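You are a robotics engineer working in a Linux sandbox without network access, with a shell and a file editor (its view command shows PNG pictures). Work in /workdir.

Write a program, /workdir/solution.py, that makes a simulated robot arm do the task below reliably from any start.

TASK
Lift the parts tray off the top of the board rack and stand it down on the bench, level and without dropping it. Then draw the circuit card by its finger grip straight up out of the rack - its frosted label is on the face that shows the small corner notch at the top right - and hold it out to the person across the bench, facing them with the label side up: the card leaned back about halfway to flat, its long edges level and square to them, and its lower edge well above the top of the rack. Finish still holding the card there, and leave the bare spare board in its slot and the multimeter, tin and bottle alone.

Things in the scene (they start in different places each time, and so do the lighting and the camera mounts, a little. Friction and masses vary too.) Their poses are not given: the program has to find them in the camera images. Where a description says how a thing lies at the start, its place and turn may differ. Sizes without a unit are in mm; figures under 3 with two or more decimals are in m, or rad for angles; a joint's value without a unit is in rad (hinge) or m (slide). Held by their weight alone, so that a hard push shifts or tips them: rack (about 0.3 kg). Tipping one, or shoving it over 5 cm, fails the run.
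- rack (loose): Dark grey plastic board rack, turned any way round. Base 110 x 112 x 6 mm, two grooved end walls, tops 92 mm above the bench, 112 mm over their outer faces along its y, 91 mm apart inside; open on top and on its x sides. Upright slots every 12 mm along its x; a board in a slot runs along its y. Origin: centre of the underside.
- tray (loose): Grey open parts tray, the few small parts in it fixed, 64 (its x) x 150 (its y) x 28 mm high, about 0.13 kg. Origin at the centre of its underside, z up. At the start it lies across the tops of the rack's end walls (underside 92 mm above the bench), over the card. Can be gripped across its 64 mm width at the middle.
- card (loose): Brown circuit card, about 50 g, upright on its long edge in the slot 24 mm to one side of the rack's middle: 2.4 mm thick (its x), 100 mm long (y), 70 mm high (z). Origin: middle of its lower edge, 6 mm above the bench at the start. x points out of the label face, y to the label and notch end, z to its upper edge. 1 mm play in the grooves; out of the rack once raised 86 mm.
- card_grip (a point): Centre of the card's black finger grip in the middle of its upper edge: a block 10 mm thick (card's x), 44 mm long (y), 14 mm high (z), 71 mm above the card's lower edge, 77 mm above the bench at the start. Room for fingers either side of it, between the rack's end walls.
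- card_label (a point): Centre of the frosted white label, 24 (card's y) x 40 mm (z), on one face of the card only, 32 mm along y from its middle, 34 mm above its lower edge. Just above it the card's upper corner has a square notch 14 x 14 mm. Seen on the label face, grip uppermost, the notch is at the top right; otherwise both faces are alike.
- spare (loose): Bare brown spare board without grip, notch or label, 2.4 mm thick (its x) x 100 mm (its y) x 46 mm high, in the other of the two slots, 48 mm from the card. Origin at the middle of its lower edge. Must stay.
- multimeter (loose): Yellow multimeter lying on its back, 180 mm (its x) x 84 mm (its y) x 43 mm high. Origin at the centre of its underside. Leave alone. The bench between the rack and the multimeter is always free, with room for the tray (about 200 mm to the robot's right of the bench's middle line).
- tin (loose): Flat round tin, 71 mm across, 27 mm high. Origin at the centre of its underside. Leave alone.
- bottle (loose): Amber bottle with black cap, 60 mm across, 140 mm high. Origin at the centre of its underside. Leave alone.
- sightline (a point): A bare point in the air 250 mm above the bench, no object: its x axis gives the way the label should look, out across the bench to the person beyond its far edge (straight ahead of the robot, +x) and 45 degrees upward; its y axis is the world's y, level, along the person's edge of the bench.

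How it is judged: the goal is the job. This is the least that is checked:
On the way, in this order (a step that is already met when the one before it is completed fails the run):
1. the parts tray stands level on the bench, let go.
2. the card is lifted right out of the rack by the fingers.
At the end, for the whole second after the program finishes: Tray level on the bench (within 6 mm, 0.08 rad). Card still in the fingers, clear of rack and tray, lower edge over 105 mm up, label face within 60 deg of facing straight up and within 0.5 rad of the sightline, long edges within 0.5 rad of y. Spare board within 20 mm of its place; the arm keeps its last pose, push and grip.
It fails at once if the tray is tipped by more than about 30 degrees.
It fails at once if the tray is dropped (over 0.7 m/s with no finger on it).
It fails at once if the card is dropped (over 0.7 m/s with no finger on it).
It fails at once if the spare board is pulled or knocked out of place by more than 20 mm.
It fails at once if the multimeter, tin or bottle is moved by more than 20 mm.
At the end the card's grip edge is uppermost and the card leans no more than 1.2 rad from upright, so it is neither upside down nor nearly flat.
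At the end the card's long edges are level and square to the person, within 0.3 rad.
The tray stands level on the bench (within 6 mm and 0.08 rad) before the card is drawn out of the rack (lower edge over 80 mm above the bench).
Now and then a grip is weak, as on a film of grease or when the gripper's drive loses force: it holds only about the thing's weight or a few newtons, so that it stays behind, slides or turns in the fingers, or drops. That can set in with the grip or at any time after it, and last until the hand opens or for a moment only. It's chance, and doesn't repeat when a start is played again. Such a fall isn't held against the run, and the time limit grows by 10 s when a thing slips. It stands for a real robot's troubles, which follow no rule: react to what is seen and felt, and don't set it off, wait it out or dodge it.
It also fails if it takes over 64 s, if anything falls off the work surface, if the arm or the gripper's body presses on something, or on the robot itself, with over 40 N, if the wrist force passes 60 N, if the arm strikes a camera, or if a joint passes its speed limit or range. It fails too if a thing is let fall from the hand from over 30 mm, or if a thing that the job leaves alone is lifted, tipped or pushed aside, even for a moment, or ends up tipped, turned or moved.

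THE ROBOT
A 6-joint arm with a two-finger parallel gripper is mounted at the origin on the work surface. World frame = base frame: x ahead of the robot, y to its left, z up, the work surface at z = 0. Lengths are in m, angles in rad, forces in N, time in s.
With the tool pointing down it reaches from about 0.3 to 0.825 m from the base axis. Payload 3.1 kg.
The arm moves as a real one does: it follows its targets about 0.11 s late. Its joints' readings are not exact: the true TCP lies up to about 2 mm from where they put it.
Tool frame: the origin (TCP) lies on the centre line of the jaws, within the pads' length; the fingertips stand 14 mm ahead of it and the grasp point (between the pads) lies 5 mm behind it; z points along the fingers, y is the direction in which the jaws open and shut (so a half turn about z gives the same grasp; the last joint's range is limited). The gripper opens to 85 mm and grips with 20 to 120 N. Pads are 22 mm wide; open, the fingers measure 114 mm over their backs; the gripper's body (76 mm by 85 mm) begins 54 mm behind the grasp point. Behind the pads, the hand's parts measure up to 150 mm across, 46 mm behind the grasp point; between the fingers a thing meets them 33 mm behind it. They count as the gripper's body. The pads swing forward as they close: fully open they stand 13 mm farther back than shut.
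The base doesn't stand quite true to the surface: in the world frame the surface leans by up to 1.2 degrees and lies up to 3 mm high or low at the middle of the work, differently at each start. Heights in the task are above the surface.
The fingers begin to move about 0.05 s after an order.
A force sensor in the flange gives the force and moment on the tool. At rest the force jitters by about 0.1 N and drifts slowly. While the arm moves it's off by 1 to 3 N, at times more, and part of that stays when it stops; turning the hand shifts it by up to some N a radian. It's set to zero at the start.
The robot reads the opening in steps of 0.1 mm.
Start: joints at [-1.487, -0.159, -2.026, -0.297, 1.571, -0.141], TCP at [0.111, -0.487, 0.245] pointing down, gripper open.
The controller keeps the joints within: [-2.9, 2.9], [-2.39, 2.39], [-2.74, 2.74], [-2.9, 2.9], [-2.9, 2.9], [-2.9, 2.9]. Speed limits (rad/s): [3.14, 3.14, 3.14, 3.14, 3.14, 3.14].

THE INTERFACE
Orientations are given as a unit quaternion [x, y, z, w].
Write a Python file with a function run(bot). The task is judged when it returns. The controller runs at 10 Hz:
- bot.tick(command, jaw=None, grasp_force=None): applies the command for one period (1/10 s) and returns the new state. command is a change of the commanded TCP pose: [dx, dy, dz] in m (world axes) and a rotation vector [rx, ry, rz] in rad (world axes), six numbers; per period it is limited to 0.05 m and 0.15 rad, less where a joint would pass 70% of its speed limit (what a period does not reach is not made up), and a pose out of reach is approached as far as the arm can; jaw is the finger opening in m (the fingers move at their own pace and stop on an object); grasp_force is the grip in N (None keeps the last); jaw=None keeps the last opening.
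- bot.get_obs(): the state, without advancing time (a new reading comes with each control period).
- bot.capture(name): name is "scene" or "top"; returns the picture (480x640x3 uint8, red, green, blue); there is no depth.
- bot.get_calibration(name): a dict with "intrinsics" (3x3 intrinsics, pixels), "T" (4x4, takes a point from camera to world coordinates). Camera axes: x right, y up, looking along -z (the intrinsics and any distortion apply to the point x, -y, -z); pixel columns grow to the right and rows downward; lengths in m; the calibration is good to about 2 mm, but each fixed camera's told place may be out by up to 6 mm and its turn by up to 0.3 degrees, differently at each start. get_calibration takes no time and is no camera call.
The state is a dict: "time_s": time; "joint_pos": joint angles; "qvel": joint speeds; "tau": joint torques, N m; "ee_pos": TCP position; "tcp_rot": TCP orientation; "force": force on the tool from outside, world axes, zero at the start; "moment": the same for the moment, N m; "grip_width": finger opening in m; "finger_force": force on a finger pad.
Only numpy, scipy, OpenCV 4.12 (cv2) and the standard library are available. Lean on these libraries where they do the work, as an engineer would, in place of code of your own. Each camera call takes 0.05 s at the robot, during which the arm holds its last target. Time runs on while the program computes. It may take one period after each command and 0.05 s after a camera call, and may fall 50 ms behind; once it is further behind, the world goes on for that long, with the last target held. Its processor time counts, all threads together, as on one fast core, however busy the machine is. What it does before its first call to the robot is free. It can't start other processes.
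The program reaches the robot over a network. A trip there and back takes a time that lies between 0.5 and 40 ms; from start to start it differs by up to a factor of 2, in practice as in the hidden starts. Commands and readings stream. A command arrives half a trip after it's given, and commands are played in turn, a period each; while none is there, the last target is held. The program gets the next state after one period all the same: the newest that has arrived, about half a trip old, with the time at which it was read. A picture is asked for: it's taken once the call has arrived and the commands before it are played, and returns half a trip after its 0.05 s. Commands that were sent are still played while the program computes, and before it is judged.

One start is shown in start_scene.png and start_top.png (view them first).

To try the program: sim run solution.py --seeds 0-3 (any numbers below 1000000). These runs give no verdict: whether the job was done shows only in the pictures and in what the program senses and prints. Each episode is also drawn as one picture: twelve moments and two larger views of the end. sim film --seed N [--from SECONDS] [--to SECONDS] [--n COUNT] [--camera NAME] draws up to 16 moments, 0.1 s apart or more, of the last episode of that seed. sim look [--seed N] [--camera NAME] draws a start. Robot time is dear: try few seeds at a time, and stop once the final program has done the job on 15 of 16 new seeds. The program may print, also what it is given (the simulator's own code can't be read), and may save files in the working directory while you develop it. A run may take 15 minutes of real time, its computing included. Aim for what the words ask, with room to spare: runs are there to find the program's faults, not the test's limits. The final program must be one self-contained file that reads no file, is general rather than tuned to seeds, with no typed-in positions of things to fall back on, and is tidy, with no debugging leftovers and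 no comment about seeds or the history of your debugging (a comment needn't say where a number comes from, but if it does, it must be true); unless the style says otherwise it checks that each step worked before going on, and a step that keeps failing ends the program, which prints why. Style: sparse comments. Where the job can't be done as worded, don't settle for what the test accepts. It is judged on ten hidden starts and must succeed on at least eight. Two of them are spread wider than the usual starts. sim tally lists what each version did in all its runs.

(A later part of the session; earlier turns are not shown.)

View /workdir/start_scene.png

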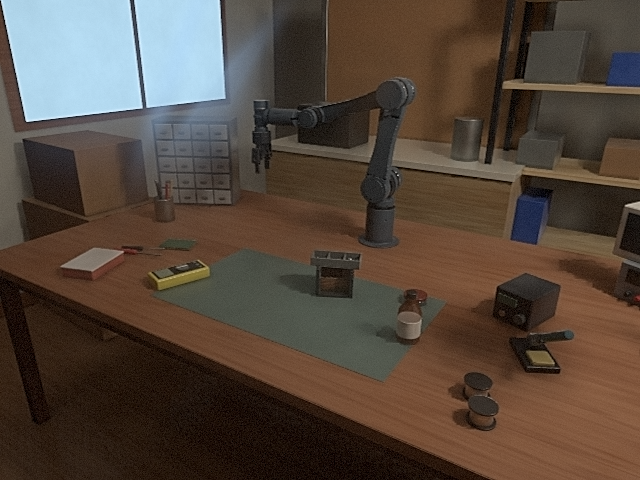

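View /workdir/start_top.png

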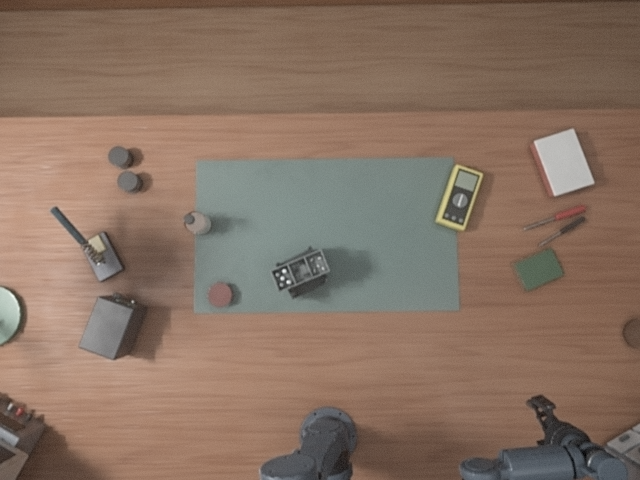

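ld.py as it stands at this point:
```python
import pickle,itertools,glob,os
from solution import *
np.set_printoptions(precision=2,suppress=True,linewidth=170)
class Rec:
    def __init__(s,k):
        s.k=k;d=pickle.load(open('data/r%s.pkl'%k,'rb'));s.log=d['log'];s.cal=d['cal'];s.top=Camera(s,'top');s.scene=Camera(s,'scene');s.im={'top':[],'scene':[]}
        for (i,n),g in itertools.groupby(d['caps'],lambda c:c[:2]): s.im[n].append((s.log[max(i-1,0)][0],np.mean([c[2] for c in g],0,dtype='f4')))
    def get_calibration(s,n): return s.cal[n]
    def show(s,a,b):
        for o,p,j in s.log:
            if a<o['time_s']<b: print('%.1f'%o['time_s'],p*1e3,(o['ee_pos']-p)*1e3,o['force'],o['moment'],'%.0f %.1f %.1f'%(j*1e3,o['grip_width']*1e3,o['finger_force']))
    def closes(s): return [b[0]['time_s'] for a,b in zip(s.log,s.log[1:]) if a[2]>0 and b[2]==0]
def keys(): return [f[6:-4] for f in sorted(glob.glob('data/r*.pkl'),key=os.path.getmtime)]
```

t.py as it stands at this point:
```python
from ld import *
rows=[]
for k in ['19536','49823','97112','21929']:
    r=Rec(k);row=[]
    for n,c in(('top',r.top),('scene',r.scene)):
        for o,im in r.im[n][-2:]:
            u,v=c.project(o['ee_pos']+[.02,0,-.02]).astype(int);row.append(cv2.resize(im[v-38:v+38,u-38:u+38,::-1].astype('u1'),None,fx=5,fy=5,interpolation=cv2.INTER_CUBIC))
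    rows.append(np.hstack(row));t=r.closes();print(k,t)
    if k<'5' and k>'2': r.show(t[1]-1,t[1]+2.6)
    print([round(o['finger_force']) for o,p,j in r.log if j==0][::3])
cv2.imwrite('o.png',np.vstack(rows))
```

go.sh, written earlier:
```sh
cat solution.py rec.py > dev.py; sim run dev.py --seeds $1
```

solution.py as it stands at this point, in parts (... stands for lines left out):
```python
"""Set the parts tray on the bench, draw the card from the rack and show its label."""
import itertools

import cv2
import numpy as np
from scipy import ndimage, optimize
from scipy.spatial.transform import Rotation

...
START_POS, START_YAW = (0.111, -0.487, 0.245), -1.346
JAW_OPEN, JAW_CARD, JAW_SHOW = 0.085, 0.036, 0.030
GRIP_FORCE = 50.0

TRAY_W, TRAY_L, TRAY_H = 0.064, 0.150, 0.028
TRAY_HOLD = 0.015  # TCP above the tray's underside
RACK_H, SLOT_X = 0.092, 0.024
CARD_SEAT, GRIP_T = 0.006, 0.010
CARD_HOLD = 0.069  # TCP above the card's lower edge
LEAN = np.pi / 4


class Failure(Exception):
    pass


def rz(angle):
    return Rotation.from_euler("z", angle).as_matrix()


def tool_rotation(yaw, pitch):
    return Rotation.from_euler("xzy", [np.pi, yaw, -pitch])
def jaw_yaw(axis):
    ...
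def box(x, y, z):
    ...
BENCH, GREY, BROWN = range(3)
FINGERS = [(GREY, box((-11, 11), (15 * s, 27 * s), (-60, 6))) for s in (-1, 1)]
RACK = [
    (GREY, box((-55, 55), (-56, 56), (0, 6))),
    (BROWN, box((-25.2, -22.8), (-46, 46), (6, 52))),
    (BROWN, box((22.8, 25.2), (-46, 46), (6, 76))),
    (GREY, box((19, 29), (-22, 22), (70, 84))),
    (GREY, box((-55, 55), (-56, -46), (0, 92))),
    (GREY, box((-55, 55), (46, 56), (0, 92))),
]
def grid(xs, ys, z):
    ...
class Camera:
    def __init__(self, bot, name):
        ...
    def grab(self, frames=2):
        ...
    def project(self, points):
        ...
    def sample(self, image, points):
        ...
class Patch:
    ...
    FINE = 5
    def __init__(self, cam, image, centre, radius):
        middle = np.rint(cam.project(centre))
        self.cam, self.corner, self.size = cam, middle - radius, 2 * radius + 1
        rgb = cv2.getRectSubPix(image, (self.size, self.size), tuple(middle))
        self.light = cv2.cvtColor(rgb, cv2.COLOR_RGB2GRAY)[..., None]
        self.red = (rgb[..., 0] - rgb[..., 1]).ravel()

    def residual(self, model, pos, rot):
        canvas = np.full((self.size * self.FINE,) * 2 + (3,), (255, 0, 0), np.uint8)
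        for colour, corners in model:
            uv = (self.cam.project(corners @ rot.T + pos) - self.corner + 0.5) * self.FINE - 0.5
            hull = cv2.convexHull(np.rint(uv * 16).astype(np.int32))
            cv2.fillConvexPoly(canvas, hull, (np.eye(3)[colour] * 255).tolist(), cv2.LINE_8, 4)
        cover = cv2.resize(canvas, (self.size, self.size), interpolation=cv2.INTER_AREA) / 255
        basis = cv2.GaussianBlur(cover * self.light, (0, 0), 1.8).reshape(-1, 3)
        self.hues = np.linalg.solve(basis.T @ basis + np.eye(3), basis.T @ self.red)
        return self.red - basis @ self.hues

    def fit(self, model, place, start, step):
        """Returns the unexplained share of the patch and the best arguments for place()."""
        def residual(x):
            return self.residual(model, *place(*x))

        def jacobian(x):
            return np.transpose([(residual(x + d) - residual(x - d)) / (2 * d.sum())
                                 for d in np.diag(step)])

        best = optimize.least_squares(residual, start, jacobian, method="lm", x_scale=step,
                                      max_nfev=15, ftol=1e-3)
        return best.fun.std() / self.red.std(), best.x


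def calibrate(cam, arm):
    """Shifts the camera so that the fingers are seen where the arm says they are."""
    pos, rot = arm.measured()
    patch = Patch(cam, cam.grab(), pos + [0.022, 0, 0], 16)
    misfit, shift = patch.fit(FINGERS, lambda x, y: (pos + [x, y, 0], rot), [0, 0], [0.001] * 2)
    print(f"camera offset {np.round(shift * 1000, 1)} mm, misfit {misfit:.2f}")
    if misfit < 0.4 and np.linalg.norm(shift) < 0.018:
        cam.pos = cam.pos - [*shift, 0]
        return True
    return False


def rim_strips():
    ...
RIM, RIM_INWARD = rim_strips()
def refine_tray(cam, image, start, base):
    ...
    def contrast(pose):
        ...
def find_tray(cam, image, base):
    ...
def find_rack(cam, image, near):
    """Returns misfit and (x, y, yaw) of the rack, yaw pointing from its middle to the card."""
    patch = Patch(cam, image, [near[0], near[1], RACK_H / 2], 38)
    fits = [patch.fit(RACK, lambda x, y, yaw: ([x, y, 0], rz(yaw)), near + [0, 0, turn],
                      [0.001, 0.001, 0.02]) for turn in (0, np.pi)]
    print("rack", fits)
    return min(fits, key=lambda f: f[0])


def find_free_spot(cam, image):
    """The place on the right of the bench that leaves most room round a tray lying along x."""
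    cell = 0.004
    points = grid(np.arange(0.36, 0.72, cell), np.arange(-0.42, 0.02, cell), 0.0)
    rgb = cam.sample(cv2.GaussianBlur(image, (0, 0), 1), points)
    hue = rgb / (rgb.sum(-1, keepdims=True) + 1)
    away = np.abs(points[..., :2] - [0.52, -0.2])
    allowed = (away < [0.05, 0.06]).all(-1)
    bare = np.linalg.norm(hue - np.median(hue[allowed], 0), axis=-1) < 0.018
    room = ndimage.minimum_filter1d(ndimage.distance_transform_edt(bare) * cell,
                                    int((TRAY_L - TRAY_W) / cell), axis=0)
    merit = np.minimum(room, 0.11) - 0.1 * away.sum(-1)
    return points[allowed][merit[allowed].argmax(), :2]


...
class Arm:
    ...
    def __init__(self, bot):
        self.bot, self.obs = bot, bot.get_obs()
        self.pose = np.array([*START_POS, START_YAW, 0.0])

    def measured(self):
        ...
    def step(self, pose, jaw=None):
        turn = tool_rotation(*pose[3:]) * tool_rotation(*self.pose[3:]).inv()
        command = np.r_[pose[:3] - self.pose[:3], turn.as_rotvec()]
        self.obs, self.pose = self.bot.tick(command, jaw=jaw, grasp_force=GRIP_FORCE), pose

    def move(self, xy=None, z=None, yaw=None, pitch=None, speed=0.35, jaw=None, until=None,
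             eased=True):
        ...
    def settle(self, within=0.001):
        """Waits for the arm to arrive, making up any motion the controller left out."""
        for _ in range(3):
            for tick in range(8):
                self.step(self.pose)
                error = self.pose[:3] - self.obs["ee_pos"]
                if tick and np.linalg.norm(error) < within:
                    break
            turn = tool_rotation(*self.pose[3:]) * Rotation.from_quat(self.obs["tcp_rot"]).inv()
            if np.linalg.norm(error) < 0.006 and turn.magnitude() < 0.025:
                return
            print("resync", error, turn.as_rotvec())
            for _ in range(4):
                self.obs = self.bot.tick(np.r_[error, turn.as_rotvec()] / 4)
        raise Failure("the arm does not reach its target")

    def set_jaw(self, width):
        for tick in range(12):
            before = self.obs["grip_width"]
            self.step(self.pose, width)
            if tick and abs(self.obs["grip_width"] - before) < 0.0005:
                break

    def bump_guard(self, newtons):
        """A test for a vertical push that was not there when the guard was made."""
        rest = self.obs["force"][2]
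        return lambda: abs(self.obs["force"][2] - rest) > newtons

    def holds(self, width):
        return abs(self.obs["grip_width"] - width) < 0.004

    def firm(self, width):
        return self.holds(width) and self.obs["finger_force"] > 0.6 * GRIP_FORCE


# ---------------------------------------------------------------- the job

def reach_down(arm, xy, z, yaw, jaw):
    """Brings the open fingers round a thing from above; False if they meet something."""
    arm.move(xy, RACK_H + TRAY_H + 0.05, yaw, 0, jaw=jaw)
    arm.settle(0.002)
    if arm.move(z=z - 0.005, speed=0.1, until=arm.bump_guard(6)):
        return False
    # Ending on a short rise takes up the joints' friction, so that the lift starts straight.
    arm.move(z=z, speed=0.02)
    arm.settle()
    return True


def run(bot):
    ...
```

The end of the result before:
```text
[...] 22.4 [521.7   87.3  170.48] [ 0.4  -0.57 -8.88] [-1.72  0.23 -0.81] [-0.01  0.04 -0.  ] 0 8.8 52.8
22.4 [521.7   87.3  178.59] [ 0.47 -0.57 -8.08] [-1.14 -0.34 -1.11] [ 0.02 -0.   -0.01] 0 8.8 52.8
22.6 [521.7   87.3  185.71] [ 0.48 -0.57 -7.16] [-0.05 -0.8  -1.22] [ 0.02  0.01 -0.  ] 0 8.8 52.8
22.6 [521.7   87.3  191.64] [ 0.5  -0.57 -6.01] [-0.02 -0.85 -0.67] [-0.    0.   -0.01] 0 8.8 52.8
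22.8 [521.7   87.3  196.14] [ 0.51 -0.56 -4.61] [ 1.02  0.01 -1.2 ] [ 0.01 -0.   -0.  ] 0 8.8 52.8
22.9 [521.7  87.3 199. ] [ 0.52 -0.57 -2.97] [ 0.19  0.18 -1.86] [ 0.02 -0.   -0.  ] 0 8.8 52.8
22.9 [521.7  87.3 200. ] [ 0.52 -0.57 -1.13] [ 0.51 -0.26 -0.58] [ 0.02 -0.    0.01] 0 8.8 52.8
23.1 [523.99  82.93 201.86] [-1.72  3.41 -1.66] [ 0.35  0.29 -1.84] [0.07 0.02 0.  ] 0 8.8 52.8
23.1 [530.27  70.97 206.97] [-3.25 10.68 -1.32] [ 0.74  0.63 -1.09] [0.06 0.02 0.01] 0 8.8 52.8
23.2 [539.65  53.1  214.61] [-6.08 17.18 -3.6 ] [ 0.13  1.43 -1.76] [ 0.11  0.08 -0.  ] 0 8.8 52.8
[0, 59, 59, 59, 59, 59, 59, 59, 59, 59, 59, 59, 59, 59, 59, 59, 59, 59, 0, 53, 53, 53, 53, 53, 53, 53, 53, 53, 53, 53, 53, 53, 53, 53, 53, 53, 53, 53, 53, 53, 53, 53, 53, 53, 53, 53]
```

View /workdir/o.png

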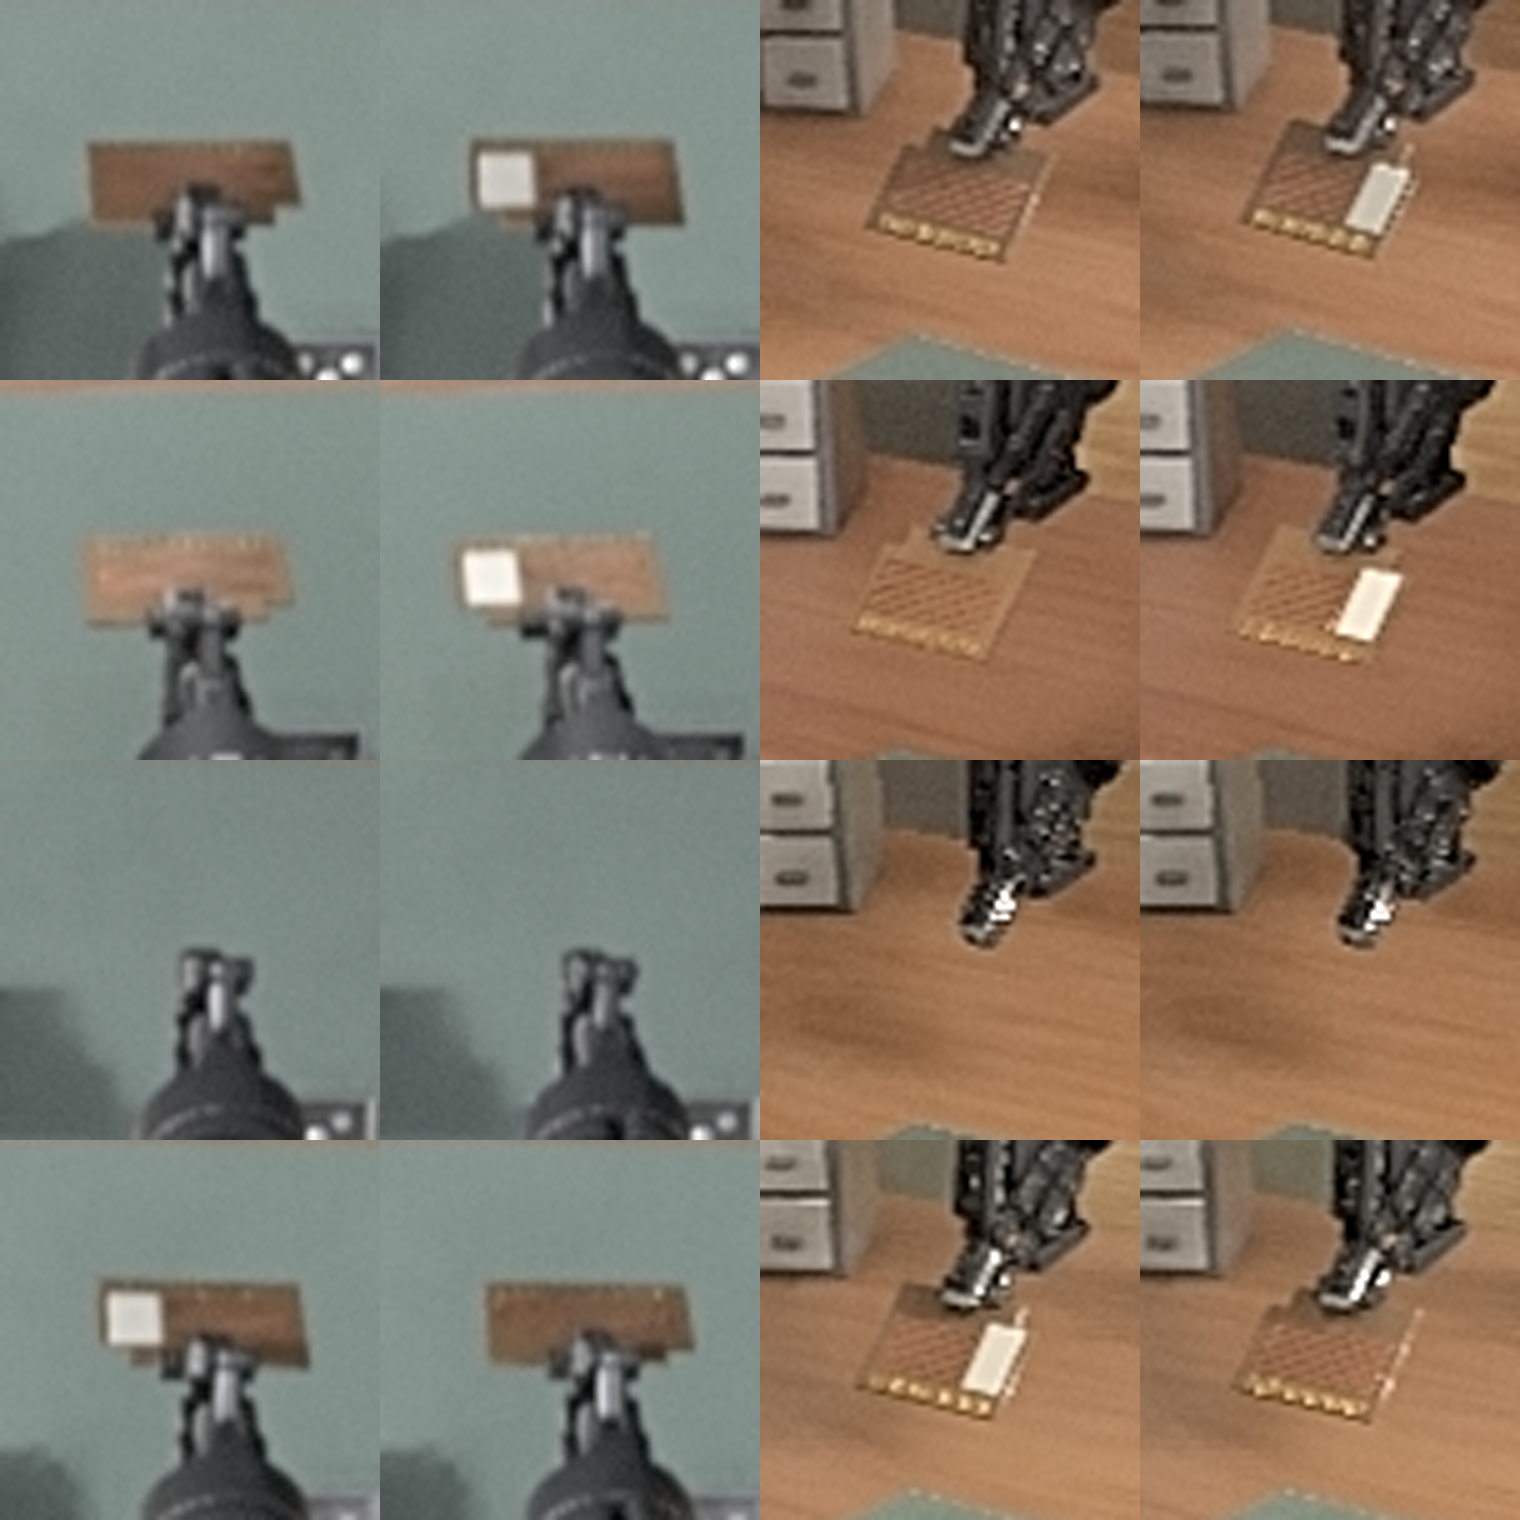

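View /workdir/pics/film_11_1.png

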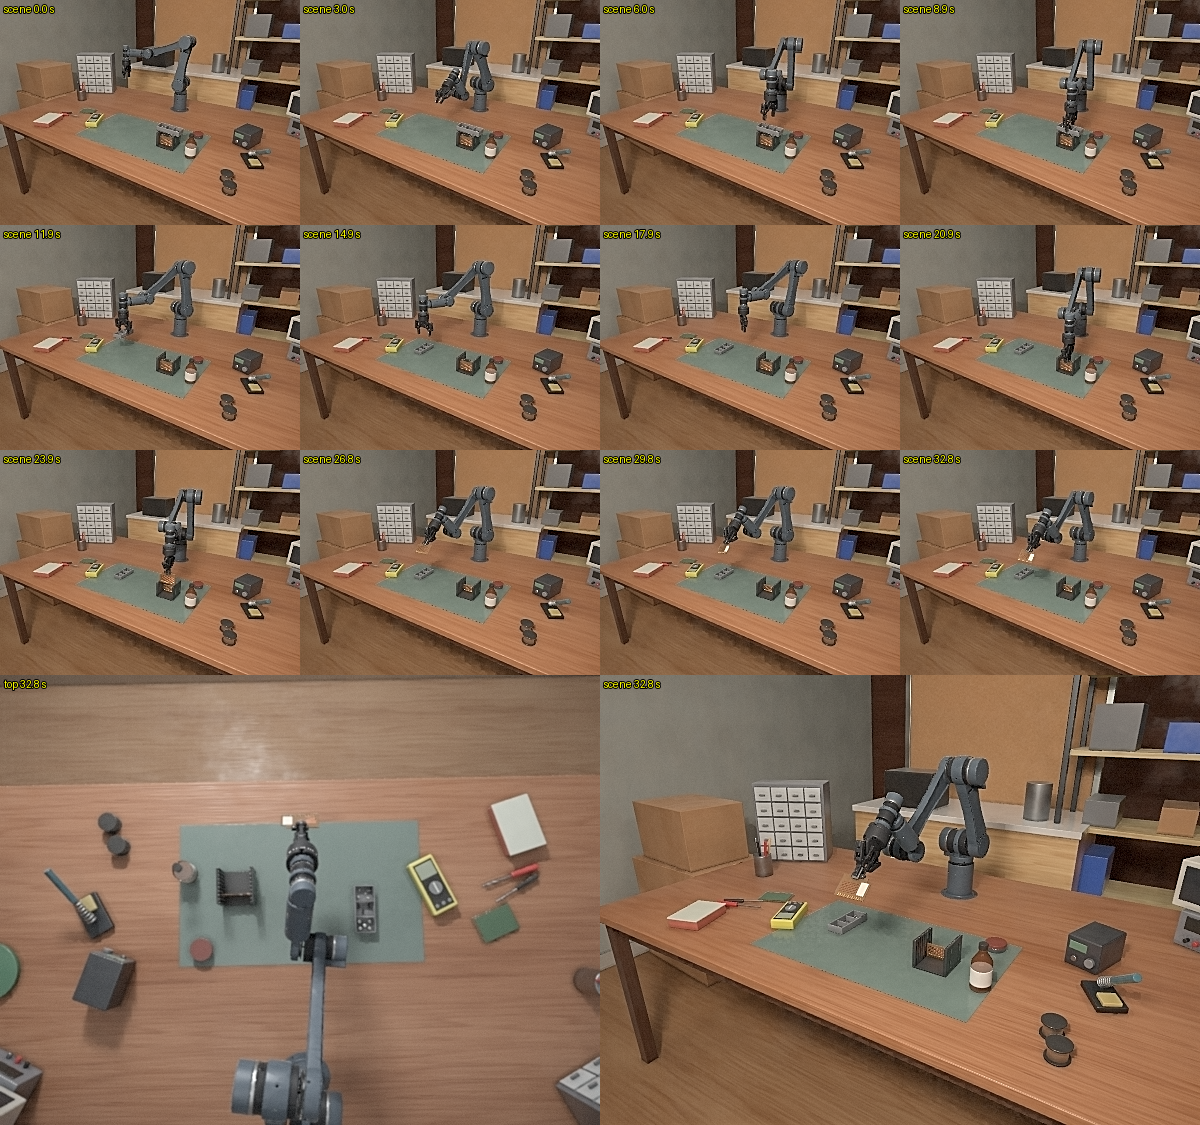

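```bash
cd /workdir; cat > ed.py <<'E'
s=open('solution.py').read()
def rep(a,b):
    global s
    assert s.count(a)==1,a
    s=s.replace(a,b)
rep('LEAN = np.pi / 4\n','''LEAN = np.pi / 4

TRAVEL_Z, SHOW_Z = 0.17, 0.28
PARK_XY, INSPECT_XY, PRESENT_XY = (0.33, -0.31), (0.62, -0.10), (0.72, 0.0)
MIN_RIM_CONTRAST, MAX_MISFIT = 0.35, 0.5
ATTEMPTS = 4
''')
rep('''

def grid(''','''

def held_card(side):
    """The card and fingers about the TCP, upper face along x; side is 1 if that is the label's."""
    label = [(GREY, box((1, 2), (20, 44), (-55, -15)))] if side > 0 else []
    return [(BROWN, box((-1, 1), (-50, 50), (-69, -13))),
            (BROWN, box((-1, 1), (-50 * side, 36 * side), (-13, 1))),
            (GREY, box((-5, 5), (-22, 22), (-5, 9))),
            (GREY, box((-17, 17), (-14, 14), (-6, 120))),
            (GREY, box((-42, 42), (-38, 38), (59, 160)))] + label


def grid(''')
rep('''    print(f"camera offset {np.round(shift * 1000, 1)} mm, misfit {misfit:.2f}")
    if misfit < 0.4 and np.linalg.norm(shift) < 0.018:
        cam.pos = cam.pos - [*shift, 0]
        return True
    return False
''','''    if misfit > 0.4 or np.linalg.norm(shift) > 0.018:
        return False
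    cam.pos = cam.pos - [*shift, 0]
    return True
''')
rep('''    """Returns misfit and (x, y, yaw) of the rack, yaw pointing from its middle to the card."""
''','''    """Returns (x, y, yaw) of the rack, yaw pointing from its middle to the card."""
''')
rep('''    print("rack", fits)
    return min(fits, key=lambda f: f[0])
''','''    misfit, pose = min(fits, key=lambda f: f[0])
    if misfit > MAX_MISFIT:
        raise Failure("the rack cannot be made out")
    return pose


def inspect_card(cam, arm):
    """Returns whether the label is up, and how far the card has slid and turned in the fingers."""
    pos = arm.measured()[0]
    rot = Rotation.from_euler("y", -LEAN).as_matrix()

    def place(aside, slid, turned):
        return pos + rot @ [0, aside, -slid], rot @ Rotation.from_euler("x", turned).as_matrix()

    patch = Patch(cam, cam.grab(), pos + rot @ [0, 0, -CARD_HOLD / 2], 26)
    fits = [(*patch.fit(held_card(side), place, [0, 0, 0], [0.001, 0.002, 0.03]), side)
            for side in (1, -1)]
    misfit, (_, slid, turned), side = min(fits, key=lambda f: f[0])
    return side > 0 and misfit < MAX_MISFIT, slid, turned
''')
rep('''def find_free_spot(cam, image):
    """The place on the right of the bench that leaves most room round a tray lying along x."""''','''def find_free_spot(cam, image, around):
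    """A place near the given one with room round something as long as the tray, lying along x."""''')
rep("np.arange(0.36, 0.72, cell), np.arange(-0.42, 0.02, cell)","np.arange(0.36, 0.78, cell), np.arange(-0.42, 0.04, cell)")
rep("- [0.52, -0.2])","- around)")
rep('''        self.hues = np.linalg.solve(basis.T @ basis + np.eye(3), basis.T @ self.red)
        return self.red - basis @ self.hues''','''        hues = np.linalg.solve(basis.T @ basis + np.eye(3), basis.T @ self.red)
        return self.red - basis @ hues''')
rep('''            print("resync", error, turn.as_rotvec())
''','')
rep('''    def bump_guard(self, newtons):
        """A test for a vertical push that was not there when the guard was made."""
        rest = self.obs["force"][2]
        return lambda: abs(self.obs["force"][2] - rest) > newtons
''','''    def lower(self, z, speed, newtons, abort=lambda: False):
        """Goes down to z; returns True if a lasting push from below stopped it first."""
        rest = np.median(self.lifts)

        def pushed(share=1.0):
            return self.obs["force"][2] - rest > share * newtons

        while self.move(z=z, speed=speed, eased=False, until=lambda: pushed() or abort()):
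            if abort():
                break
            self.move(z=max(self.pose[2], self.obs["ee_pos"][2] - 0.003))
            if pushed(0.7):
                return True
        return False
''')
rep('''START_YAW, 0.0])
''','''START_YAW, 0.0])
        self.lifts = collections.deque([0.0], maxlen=5)
''')
rep('''grasp_force=GRIP_FORCE), pose
''','''grasp_force=GRIP_FORCE), pose
        self.lifts.append(self.obs["force"][2])
''')
s=s.replace('self.lifts','self.recent_fz')
rep('import itertools','import collections\nimport itertools')
s=s[:s.index('def reach_down')]+'''def show_fingers(arm, cam, beside):
    for x, gap in ((0.62, 0.17), (0.57, 0.21)):
        arm.move([x, beside[1] - gap], 0.22, 0, 1.05, speed=0.32, jaw=JAW_SHOW)
        arm.settle(0.004)
        if calibrate(cam, arm):
            return
    print("The fingers were not seen clearly; using the camera's told place.")


def clear_view(arm, cam):
    arm.move(z=max(arm.pose[2], TRAVEL_Z), speed=0.25)
    arm.move(PARK_XY, pitch=0, jaw=JAW_OPEN)
    return cam.grab(3)


def grasp(arm, xy, z, yaw, jaw, width):
    """Grips from above; True if something of the given width is then between the pads."""
    arm.move(xy, TRAVEL_Z, yaw, 0, jaw=jaw)
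    arm.move(z=z + 0.035, speed=0.15)
    arm.settle(0.002)
    if arm.lower(z - 0.005, 0.04, 6):
        return False
    # Ending on a short rise takes up the joints' friction, so that the lift starts straight.
    arm.move(z=z, speed=0.02)
    arm.settle()
    arm.set_jaw(0)
    if arm.holds(width):
        return True
    arm.set_jaw(jaw)
    return False


def lift(arm, rise, speed, jaw, width, put_back_below):
    """Lifts straight up; a grip that weakens early on is answered by putting the thing back."""
    seat = arm.pose[2]
    if arm.firm(width) and not arm.move(z=seat + rise, speed=speed,
                                        until=lambda: not arm.firm(width)):
        return True
    if arm.pose[2] - seat > put_back_below:
        arm.move(z=seat + rise, speed=speed)
        return arm.holds(width)
    if arm.holds(width):
        arm.lower(seat, 0.04, 5, abort=lambda: not arm.holds(width))
    if arm.obs["grip_width"] > 0.0005:
        arm.set_jaw(jaw)
    return False


def set_down_tray(arm, spot):
    weakened = []
    arm.move(spot, yaw=0, speed=0.3, until=lambda: weakened.append(not arm.firm(TRAY_W)))
    # A tray that has slid or turned in the fingers meets the bench sooner.
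    gap = 0.045 if any(weakened) else 0.022
    if not arm.holds(TRAY_W) or arm.move(z=TRAY_HOLD + gap, speed=0.2,
                                         until=lambda: not arm.holds(TRAY_W)):
        return
    arm.lower(TRAY_HOLD - 0.016, 0.018, 4, abort=lambda: not arm.holds(TRAY_W))
    if arm.obs["grip_width"] > 0.0005:
        arm.set_jaw(JAW_OPEN)


def move_tray(arm, cam, image, tray):
    """Returns a picture of the bench once the tray is seen standing on it."""
    rack_xy = tray[:2]
    spot = find_free_spot(cam, image, (0.52, -0.2))
    for _ in range(ATTEMPTS):
        if (grasp(arm, tray[:2], RACK_H + TRAY_HOLD, jaw_yaw(tray[2]), JAW_OPEN, TRAY_W)
                and lift(arm, 0.028, 0.06, JAW_OPEN, TRAY_W, np.inf)):
            set_down_tray(arm, spot)
        image = clear_view(arm, cam)
        contrast, tray = find_tray(cam, image, RACK_H)
        if contrast > MIN_RIM_CONTRAST and np.linalg.norm(tray[:2] - rack_xy) < 0.065:
            print("The tray is still on the rack.")
        elif find_tray(cam, image, 0)[0] > MIN_RIM_CONTRAST:
            return image
        else:
            raise Failure("the tray is not seen level on either the rack or the bench")
    raise Failure("the tray could not be lifted off the rack")


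def reseat_card(arm, spot):
    """Stands the card on the bench between the pads, which squares it, and grips it afresh."""
    yaw = arm.pose[3]
    arm.move(spot, TRAVEL_Z + 0.04, 0, 0, speed=0.25)
    arm.move(z=CARD_HOLD + 0.04, speed=0.2)
    arm.lower(CARD_HOLD - 0.012, 0.025, 4, abort=lambda: not arm.holds(GRIP_T))
    if arm.holds(GRIP_T):
        arm.set_jaw(GRIP_T + 0.01)
        arm.lower(min(arm.pose[2], CARD_HOLD), 0.025, 4)
        arm.set_jaw(0)
    arm.move(z=TRAVEL_Z + 0.04, speed=0.15)
    arm.move(INSPECT_XY, SHOW_Z, yaw, LEAN)


def present_card(arm, cam, yaw, spot):
    """Leans the card, turns it label up and holds it out; False if it leaves the fingers."""
    for _ in range(ATTEMPTS):
        arm.move(INSPECT_XY, SHOW_Z, yaw, LEAN)
        arm.settle(0.004)
        if not arm.holds(GRIP_T):
            return False
        label_up, slid, turned = inspect_card(cam, arm)
        if abs(turned) > 0.15 or (slid > 0.012 and not arm.firm(GRIP_T)):
            print("The card has shifted in the fingers.")
            reseat_card(arm, spot)
        elif label_up:
            arm.move(PRESENT_XY, speed=0.25)
            arm.settle(0.004)
            return arm.holds(GRIP_T)
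        else:
            print("No label on this face; turning the card round.")
            yaw = -yaw
    raise Failure("the card was never seen square with its label up")


def fetch_card(arm, cam, image, near):
    spot = find_free_spot(cam, image, (0.69, -0.16))
    missed = None
    for _ in range(ATTEMPTS):
        near = find_rack(cam, image, near)
        heading = near[2]
        if missed is not None and np.cos(heading - missed) > 0:
            heading += np.pi
        grip_xy, yaw = near[:2] + SLOT_X * rz(heading)[:2, 0], jaw_yaw(heading)
        gripped = grasp(arm, grip_xy, CARD_SEAT + CARD_HOLD, yaw, JAW_CARD, GRIP_T)
        missed = None if gripped else heading
        inner_face_up = np.copysign(np.pi / 2, np.sin(heading - yaw))
        if (gripped and lift(arm, 0.125, 0.1, JAW_CARD, GRIP_T, 0.08)
                and present_card(arm, cam, inner_face_up, spot)):
            return
        print("The card is not in the fingers.")
        image = clear_view(arm, cam)
    raise Failure("the card could not be taken from the rack and kept in the fingers")


def run(bot):
    arm, cam = Arm(bot), Camera(bot, "top")
    try:
        image = cam.grab(3)
        contrast, tray = find_tray(cam, image, RACK_H)
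        if contrast < MIN_RIM_CONTRAST:
            raise Failure("the tray is not in sight")
        told = cam.pos
        show_fingers(arm, cam, tray)
        tray[:2] += (cam.pos - told)[:2]
        image = move_tray(arm, cam, image, tray)
        fetch_card(arm, cam, image, tray)
    except Failure as reason:
        print(f"Stopped: {reason}.")
        return
    grip = "" if arm.firm(GRIP_T) else ", though the grip is weak"
    print(f"The tray is on the bench and the card is held out label up{grip}.")
'''
rep('''    yaw = arm.pose[3]
''','')
rep('''speed=0.15)
    arm.move(INSPECT_XY, SHOW_Z, yaw, LEAN)
''','''speed=0.15)
''')
open('solution.py','w').write(s)
E
python3 ed.py
cat >> rec.py <<'E'
def _tr(f,n):
    def g(*a,**k):
        r=f(*a,**k)
        print(' ',n,*([round(float(x),3) if np.ndim(x)==0 else x for x in r] if isinstance(r,tuple) else [r]),*(['t=%.1f z=%.4f'%(a[0].obs['time_s'],a[0].obs['ee_pos'][2])] if isinstance(a[0],Arm) else []));return r
    return g
Patch.fit=_tr(Patch.fit,'fit');find_tray=_tr(find_tray,'tray');find_free_spot=_tr(find_free_spot,'spot');Arm.lower=_tr(Arm.lower,'lower');lift=_tr(lift,'lift')
E
cat > t.py <<'E'
from ld import *
import types
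f=Patch.fit
def g(*a):
    r=f(*a);print('  ',round(r[0],3),r[1]*1e3);return r
Patch.fit=g
for k in ['19536','49823','97112','21929']:
    r=Rec(k)
    for i,fn in((1,calibrate),(-2,inspect_card),(-1,inspect_card)):
        o,im=r.im['top'][i];r.top.grab=lambda:im;r.get_obs=lambda:o;print(k,fn(r.top,Arm(r)))
Rec('97112').show(21,23)
E
python3 t.py
```

```text
   0.143 [3.48 0.13]
19536 True
   0.475 [ 2.24 -2.15 15.4 ]
   0.205 [ 0.01 -2.55  6.81]
19536 (False, np.float64(-0.0025505616366085083), np.float64(0.006811761539363117))
   0.247 [ -0.24  -1.42 -22.11]
   0.529 [ -2.04  -0.93 -46.77]
19536 (np.True_, np.float64(-0.0014156422322758313), np.float64(-0.022108986706127702))
   0.25 [-3.35  5.69]
49823 True
   0.466 [  2.98  -2.87 -35.43]
   0.208 [ -0.6   -3.91 -26.35]
49823 (False, np.float64(-0.003912674424809364), np.float64(-0.026348285658355657))
   0.265 [  3.45  -4.08 -14.14]
   0.518 [  0.51  -4.65 -33.1 ]
49823 (np.True_, np.float64(-0.004077227094370014), np.float64(-0.014136708215376577))
   0.171 [ 5.67 -1.62]
97112 True
   0.543 [ -4.96  -6.66 -90.91]
   0.526 [ -2.46 -10.49 -77.98]
97112 (False, np.float64(-0.010494150834936334), np.float64(-0.07798273107893335))
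   0.492 [ -6.37  -7.12 -93.29]
   0.477 [ -5.11  -8.43 -89.25]
97112 (False, np.float64(-0.008430908209618365), np.float64(-0.0892536375117127))
   0.181 [ 1.96 -3.81]
21929 True
   0.281 [  0.71   0.11 -18.17]
   0.548 [ -2.07   0.74 -36.74]
21929 (np.True_, np.float64(0.00010522689436905912), np.float64(-0.018170082815739504))
   0.451 [ 0.11 -0.89 17.18]
   0.218 [ -1.2   -1.11 -13.88]
21929 (False, np.float64(-0.0011084783333319044), np.float64(-0.013878268105735968))
21.0 [611.38 101.75  75.  ] [-0.26 -0.48 -0.48] [ 0.64  0.91 -0.56] [0.01 0.01 0.  ] 36 36.0 0.0
21.1 [611.38 101.75  75.  ] [ 0.19 -0.45 -0.01] [ 0.27  0.85 -0.76] [ 0.01 -0.02 -0.03] 0 30.1 0.0
21.2 [611.38 101.75  75.  ] [ 0.31 -0.43  0.11] [ 0.11  1.29 -0.79] [ 0.03 -0.01 -0.01] 0 15.2 0.0
21.3 [611.38 101.75  75.  ] [ 0.46 -0.77  0.32] [ 0.13  0.95 -1.15] [ 0.02  0.02 -0.01] 0 9.0 52.5
21.4 [611.38 101.75  75.  ] [ 0.45 -0.77  0.3 ] [ 0.83  0.88 -0.82] [ 0.01 -0.03 -0.01] 0 9.0 52.6
21.5 [611.38 101.75  76.  ] [ 0.43 -0.83 -0.66] [ 0.64  0.26 -0.7 ] [-0.    0.01 -0.02] 0 9.0 51.9
21.6 [611.38 101.75  78.86] [-0.04 -0.81 -2.9 ] [ 0.05  0.47 -1.33] [0.   0.03 0.  ] 0 9.9 5.2
21.7 [611.38 101.75  83.36] [ 0.3  -0.77 -4.21] [-0.54 -0.21  0.14] [ 0.02 -0.01  0.02] 0 9.9 4.8
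21.8 [611.38 101.75  89.29] [ 0.37 -0.78 -5.62] [ 0.89 -0.61 -1.36] [-0.01  0.04 -0.01] 0 9.9 4.6
21.9 [611.38 101.75  96.41] [ 0.42 -0.82 -6.81] [ 0.74 -1.09 -0.31] [-0.02  0.09 -0.02] 0 9.9 3.8
22.0 [611.38 101.75 104.52] [ 0.5  -0.81 -7.77] [ 1.14 -1.62 -0.6 ] [-0.01  0.03  0.  ] 0 9.9 3.0
22.1 [611.38 101.75 113.4 ] [ 0.7  -0.77 -8.3 ] [0.44 0.45 0.69] [ 0.    0.01 -0.01] 0 0.5 0.0
22.2 [611.38 101.75 122.82] [ 0.66 -0.76 -8.95] [ 1.38  0.37 -0.11] [0.01 0.02 0.  ] 0 0.0 0.0
22.3 [611.38 101.75 132.57] [ 0.61 -0.55 -9.42] [ 0.07 -0.08 -0.76] [ 0.01 -0.01 -0.01] 0 0.0 0.0
22.4 [611.38 101.75 142.43] [ 0.57 -0.48 -9.64] [-0.08 -0.85 -0.26] [ 0.02 -0.    0.01] 0 0.0 0.0
22.5 [611.38 101.75 152.18] [ 0.57 -0.49 -9.61] [ 0.22  0.38 -1.42] [ 0.01 -0.02 -0.  ] 0 0.0 0.0
22.6 [611.38 101.75 161.6 ] [ 0.56 -0.48 -9.34] [ 0.21 -0.4   0.11] [ 0.   -0.01 -0.  ] 0 0.0 0.0
22.7 [611.38 101.75 170.48] [ 0.55 -0.48 -8.86] [0.31 0.4  0.32] [-0.01  0.    0.  ] 0 0.0 0.0
22.8 [611.38 101.75 178.59] [ 0.54 -0.47 -8.14] [0.65 0.63 0.42] [-0.01 -0.   -0.01] 0 0.0 0.0
22.9 [611.38 101.75 185.71] [ 0.53 -0.45 -7.18] [0.34 0.14 0.29] [-0.   -0.   -0.01] 0 0.0 0.0
```

```bash
cd /workdir; sed -i 's/MAX_MISFIT = 0.35, 0.5/MAX_MISFIT = 0.35, 0.42/; s/misfit > 0.4 or/misfit > MAX_MISFIT or/' solution.py; sh go.sh 5-10
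```

```text
seed 5: ran (32.51 s, 0.96 s of it while the program computed)
  peaks (forces smoothed over 0.04 s; joint_speed as a share of its limit): {'wrist_N': 14.57, 'joint_speed': 0.69}
  printed:
      tray 1.685 [0.5511 0.0682 1.5166]
      fit 0.18 [-0.0008 -0.0008]
      spot [ 0.52 -0.2 ]
      lower False t=6.7 z=0.1060
      lift True t=8.8 z=0.1338
      lower True t=12.9 z=0.0110
      tray 0.136 [ 0.6006 -0.3893  1.7685]
      tray 1.089 [ 0.5199 -0.1985  1.5671]
      spot [ 0.736 -0.16 ]
      fit 0.2 [0.5459 0.0771 1.5282]
      fit 0.115 [0.5457 0.076  4.668 ]
      lower False t=20.2 z=0.0740
      lift True t=23.6 z=0.1989
      fit 0.466 [ 0.0013 -0.0008  0.0096]
      fit 0.186 [-0.0001 -0.0013 -0.0057]
    No label on this face; turning the card round.
      fit 0.252 [-0.0001 -0.0025 -0.0193]
      fit 0.526 [-0.0022 -0.0029 -0.0566]
    The tray is on the bench and the card is held out label up.
    rec 53627
seed 6: ran (34.23 s, 0.9 s of it while the program computed)
  peaks (forces smoothed over 0.04 s; joint_speed as a share of its limit): {'wrist_N': 14.94, 'joint_speed': 0.56}
  printed:
      tray 1.586 [0.5305 0.0717 2.6787]
      fit 0.168 [-0.001  -0.0008]
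      spot [ 0.52 -0.2 ]
      lower False t=7.4 z=0.1060
      lift True t=9.5 z=0.1338
      lower True t=13.4 z=0.0148
      tray 0.02 [ 0.5958 -0.3734  0.4424]
      tray 0.721 [ 0.522  -0.202   1.5629]
      spot [ 0.736 -0.156]
      fit 0.215 [0.5218 0.0687 2.7443]
      fit 0.165 [0.5218 0.069  5.8906]
      lower False t=20.5 z=0.0740
      lift True t=23.9 z=0.1989
      fit 0.475 [ 0.0009 -0.0025 -0.0113]
      fit 0.243 [-0.0028 -0.0031 -0.015 ]
    No label on this face; turning the card round.
      fit 0.297 [ 0.002  -0.0034  0.0067]
      fit 0.487 [ 0.0004 -0.0034 -0.0333]
    The tray is on the bench and the card is held out label up.
    rec 04725
seed 7: ran (29.3 s, 0.97 s of it while the program computed)
  peaks (forces smoothed over 0.04 s; joint_speed as a share of its limit): {'wrist_N': 12.83, 'joint_speed': 0.64}
  printed:
      tray 1.515 [0.5886 0.0877 1.2519]
      fit 0.16 [ 0.0012 -0.0013]
      spot [ 0.52  -0.196]
      lower False t=6.8 z=0.1061
      lift True t=8.9 z=0.1339
      lower True t=13.2 z=0.0104
      tray 0.2 [ 0.5752 -0.3415  1.3149]
      tray 0.741 [ 0.5211 -0.1964  1.5709]
      spot [ 0.732 -0.16 ]
      fit 0.12 [0.5907 0.0893 1.1957]
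      fit 0.184 [0.5907 0.09   4.3263]
      lower False t=20.5 z=0.0740
      lift True t=24.0 z=0.1989
      fit 0.258 [-0.0021 -0.0064 -0.033 ]
      fit 0.511 [-0.0027 -0.0047 -0.0743]
    The tray is on the bench and the card is held out label up.
    rec 00018
seed 8: ran (34.14 s, 0.94 s of it while the program computed)
  peaks (forces smoothed over 0.04 s; joint_speed as a share of its limit): {'wrist_N': 12.49, 'joint_speed': 0.69}
  printed:
      tray 1.551 [0.4662 0.0721 1.4943]
      fit 0.181 [-0.0002 -0.006 ]
      spot [ 0.52 -0.2 ]
      lower False t=7.4 z=0.1067
      lift True t=9.8 z=0.1339
      lower True t=13.7 z=0.0161
      tray 0.177 [ 0.5146 -0.185   1.5879]
      tray 1.252 [ 0.52   -0.2014  1.581 ]
      spot [ 0.736 -0.16 ]
      fit 0.23 [0.4716 0.0806 1.5405]
      fit 0.272 [0.4717 0.0804 4.6784]
      lower False t=21.3 z=0.0747
      lift True t=24.8 z=0.1990
      fit 0.485 [ 0.0011 -0.0015  0.0019]
      fit 0.235 [-0.001  -0.0019 -0.0234]
    No label on this face; turning the card round.
      fit 0.296 [ 0.0013 -0.0008  0.0119]
      fit 0.53 [-0.0012 -0.0004 -0.0148]
    The tray is on the bench and the card is held out label up.
    rec 35862
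seed 9: ran (31.89 s, 0.95 s of it while the program computed)
  peaks (forces smoothed over 0.04 s; joint_speed as a share of its limit): {'wrist_N': 10.67, 'joint_speed': 0.6}
  printed:
      tray 1.342 [ 0.6382 -0.0157  1.2317]
      fit 0.154 [0.0078 0.0017]
      spot [ 0.52 -0.2 ]
      lower False t=6.7 z=0.1060
      lift True t=8.8 z=0.1339
      lower True t=12.1 z=0.0186
      tray 0.069 [ 0.6164 -0.0108  1.2924]
      tray 1.3 [ 0.5211 -0.2001  1.5753]
      spot [ 0.736 -0.188]
      fit 0.178 [ 0.6398 -0.0258  1.266 ]
      fit 0.237 [ 0.6386 -0.0255  4.4099]
      lower False t=19.1 z=0.0740
      lift True t=22.6 z=0.1989
      fit 0.507 [ 0.0007 -0.0013 -0.0328]
      fit 0.272 [-0.0011 -0.0028 -0.0477]
    No label on this face; turning the card round.
      fit 0.34 [ 0.0046 -0.0007 -0.0057]
      fit 0.548 [ 0.004  -0.0029 -0.0342]
    The tray is on the bench and the card is held out label up.
    rec 21650
seed 10: ran (29.22 s, 0.94 s of it while the program computed)
  peaks (forces smoothed over 0.04 s; joint_speed as a share of its limit): {'wrist_N': 16.74, 'joint_speed': 0.57}
  printed:
      tray 1.57 [ 0.5204 -0.0496  0.4306]
      fit 0.176 [0.0001 0.0018]
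      spot [ 0.492 -0.252]
      lower False t=7.2 z=0.1063
      lift True t=9.2 z=0.1336
      lower True t=13.1 z=0.0147
      tray 0.305 [ 0.6668 -0.3828  1.2438]
      tray 0.723 [ 0.4937 -0.2516  1.5689]
      spot [ 0.692 -0.16 ]
      fit 0.137 [ 0.5188 -0.0464  0.4984]
      fit 0.186 [ 0.5183 -0.0464  3.6389]
      lower False t=19.7 z=0.0744
      lift True t=23.1 z=0.1987
      fit 0.279 [-0.0008 -0.0017 -0.0238]
      fit 0.522 [-0.003  -0.0006 -0.0629]
    The tray is on the bench and the card is held out label up.
    rec 89515
seed 5 drawn, picture: /workdir/pics/film_17_5.png
seed 6 drawn, picture: /workdir/pics/film_17_6.png
seed 7 drawn, picture: /workdir/pics/film_17_7.png
seed 8 drawn, picture: /workdir/pics/film_17_8.png
seed 9 drawn, picture: /workdir/pics/film_17_9.png
seed 10 drawn, picture: /workdir/pics/film_17_10.png
6 run
```

```bash
cd /workdir; cat > ed.py <<'E'
s=open('solution.py').read()
def rep(a,b):
    global s
    assert s.count(a)==1,a
    s=s.replace(a,b)
a=s.index('        self.light = cv2.cvtColor');b=s.index('        def jacobian')
s=s[:a]+'''        self.light = cv2.cvtColor(rgb, cv2.COLOR_RGB2GRAY)
        self.red = rgb[..., 0] - rgb[..., 1]

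    def render(self, model, pos, rot):
        """The share of each pixel that each colour covers."""
        canvas = np.zeros((self.size * self.FINE,) * 2 + (3,), np.uint8)
        canvas[..., BENCH] = 255
        for colour, corners in model:
            uv = (self.cam.project(corners @ rot.T + pos) - self.corner + 0.5) * self.FINE - 0.5
            hull = cv2.convexHull(np.rint(uv * 16).astype(np.int32))
            cv2.fillConvexPoly(canvas, hull, (np.eye(3)[colour] * 255).tolist(), cv2.LINE_8, 4)
        return cv2.resize(canvas, (self.size, self.size), interpolation=cv2.INTER_AREA) / 255

    def usable(self, cover):
        """Pixels on and around a first guess, less any bare wood or reddish thing beside it."""
        distance = ndimage.distance_transform_edt(cover[..., BENCH] > 0.5)
        hue = self.red / (cv2.GaussianBlur(self.light, (0, 0), self.BLUR) + 1)
        around = distance > 5
        foreign = around & (hue > np.percentile(hue[around], 20) + 0.16)
        return (distance < 14) & ~ndimage.binary_dilation(foreign, iterations=5)

    def fit(self, model, place, start, step):
        """Returns the unexplained share of the patch and the best arguments for place()."""
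        used = self.usable(self.render(model, *place(*start)))
        red = self.red[used]

        def residual(x):
            lit = self.render(model, *place(*x)) * self.light[..., None]
            basis = cv2.GaussianBlur(lit, (0, 0), self.BLUR)[used]
            return red - basis @ np.linalg.solve(basis.T @ basis + np.eye(3), basis.T @ red)

'''+s[b:]
rep('self.red.std()','red.std()')
rep('    FINE = 5\n','    FINE, BLUR = 5, 1.8\n')
rep('''    fits = [(*patch.fit(held_card(side), place, [0, 0, 0], [0.001, 0.002, 0.03]), side)
            for side in (1, -1)]
    misfit, (_, slid, turned), side = min(fits, key=lambda f: f[0])
    return side > 0 and misfit < MAX_MISFIT, slid, turned
''','''    front, back = [patch.fit(held_card(side), place, [0, 0, 0], [0.001, 0.002, 0.03])
                   for side in (1, -1)]
    _, slid, turned = min(front, back, key=lambda f: f[0])[1]
    return front[0] < 0.9 * back[0], slid, turned
''')
rep('-CARD_HOLD / 2], 26)','-CARD_HOLD / 2], 30)')
rep('''        inner_face_up = np.copysign(np.pi / 2, np.sin(heading - yaw))
''','')
rep('cam, inner_face_up, spot','cam, spot')
rep('def present_card(arm, cam, yaw, spot)','def present_card(arm, cam, spot)')
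rep('''leaves the fingers."""
''','''leaves the fingers."""
    yaw = np.copysign(np.pi / 2, arm.pose[3])
''')
rep('[0.05, 0.06]','[0.05, 0.08]')
rep('0.35, 0.42','0.35, 0.5')
rep('/ 1.25)','/ 1.2)')
open('solution.py','w').write(s)
E
python3 ed.py
cat > t.py <<'E'
from ld import *
f=Patch.fit
def g(*a):
    r=f(*a);print('  %.2f'%r[0],np.round(r[1]*1e3,1),end='');return r
Patch.fit=g
rows=[]
for k in keys():
    r=Rec(k);I=r.im['top'];print(k);t=find_tray(r.top,I[0][1],RACK_H)[1]
    for i,fn in((1,calibrate),(-1,inspect_card)):
        o,im=I[i];r.top.grab=lambda:im;r.get_obs=lambda:o;fn(r.top,Arm(r))
    print();im=I[2][1].copy();p=find_rack(r.top,im,t)
    u,v=r.top.project([*p[:2],.04]).astype(int);im[v+28:v+60,u-60:u+60]=im[335:367,150:270];print();find_rack(r.top,im,t+[.008,-.008,.08]);print()
    a=im[v-38:v+38,u-38:u+38];o,im=I[-1];u,v=r.top.project(o['ee_pos']+[.02,0,-.02]).astype(int)
    rows.append(np.vstack([a,im[v-38:v+38,u-38:u+38]]))
cv2.imwrite('o.png',cv2.resize(np.hstack(rows)[...,::-1].astype('u1'),None,fx=2.6,fy=2.6,interpolation=cv2.INTER_CUBIC))
E
python3 t.py
```

View /workdir/o.png

```text
21929
  0.19 [ 1.9 -3.8]  0.45 [ 0.2 -0.6 18. ]  0.22 [ -1.1  -1.  -16.7]
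  0.18 [544.2  95.9 376.8]  0.09 [ 544.2   96.  3514.1]
  0.18 [544.6  96.3 378.2]  0.09 [ 543.9   96.  3520.1]
49823
  0.24 [-3.4  5.7]  0.27 [ 3.  -4.2  1.5]  0.52 [  0.4  -4.6 -27.5]
  0.24 [ 596.4  202.5 3170.3]  0.21 [ 596.6  203.  6291.8]
  0.25 [ 597.1  202.4 3179.3]  0.21 [ 597.2  202.8 6304.2]
19536
  0.15 [3.4 0.1]  0.25 [ -0.2  -1.5 -21.5]  0.53 [ -2.4  -0.8 -45.5]
  0.15 [600.8  55.2 -30.5]  0.17 [ 600.2   55.6 3099.6]
  0.15 [600.8  55.2 -31.7]  0.17 [ 600.3   55.6 3099.1]
97112
  0.18 [ 5.5 -1.6]  0.47 [ -8.4  -9.1 -96.4]  0.46 [ -6.   -8.6 -86.8]
  0.15 [591.4  89.3 564.4]  0.18 [ 591.4   89.2 3701.1]
  0.15 [590.9  89.  557. ]  0.19 [ 591.4   89.5 3702.2]
00018
  0.17 [ 1.2 -1.3]  0.26 [ -2.1  -6.3 -33.8]  0.50 [ -3.1  -4.8 -78.4]
  0.12 [ 590.7   89.2 1203.3]  0.19 [ 590.7   89.9 4328.6]
  0.12 [ 590.6   89.3 1193. ]  0.20 [ 590.2   90.1 4312.9]
53627
  0.18 [-1.  -0.9]  0.26 [ -0.3  -2.3 -13.8]  0.52 [ -2.2  -2.7 -62.3]
  0.22 [ 546.    77.1 1526. ]  0.12 [ 545.9   76.1 4669.2]
  0.21 [ 546.    77.2 1525.5]  0.11 [ 545.9   76.2 4669.5]
04725
  0.16 [-0.8 -0.8]  0.30 [ 1.6 -3.8 18.9]  0.48 [-0.5 -3.9 -9.4]
  0.21 [ 521.6   68.9 2744.3]  0.15 [ 521.6   69.2 5887.8]
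  0.20 [ 521.6   69.  2742.6]  0.13 [ 521.7   69.3 5891.5]
35862
  0.19 [-0.2 -6. ]  0.30 [ 1.2 -0.7 13. ]  0.52 [-1.4 -0.4 -9.3]
  0.09 [ 471.6   80.7 1539.3]  0.19 [ 471.7   80.5 4679.3]
  0.09 [ 471.5   80.7 1538.4]  0.20 [ 471.6   80.5 4677.8]
89515
  0.18 [0.  1.8]  0.28 [ -0.8  -1.6 -24.9]  0.52 [ -2.8  -0.6 -70.4]
  0.12 [519.1 -46.9 485.6]  0.19 [ 518.4  -46.4 3639. ]
  0.10 [519.  -46.5 506. ]  0.18 [ 518.4  -46.4 3644.7]
21650
  0.16 [7.8 1.7]  0.28 [ 3.7 -0.3  9.3]  0.52 [ 0.9 -2.4 19.4]
  0.19 [ 639.9  -25.8 1264.7]  0.25 [ 638.7  -25.7 4414.9]
  0.19 [ 639.4  -25.8 1260.6]  0.26 [ 638.2  -25.5 4406.8]
```

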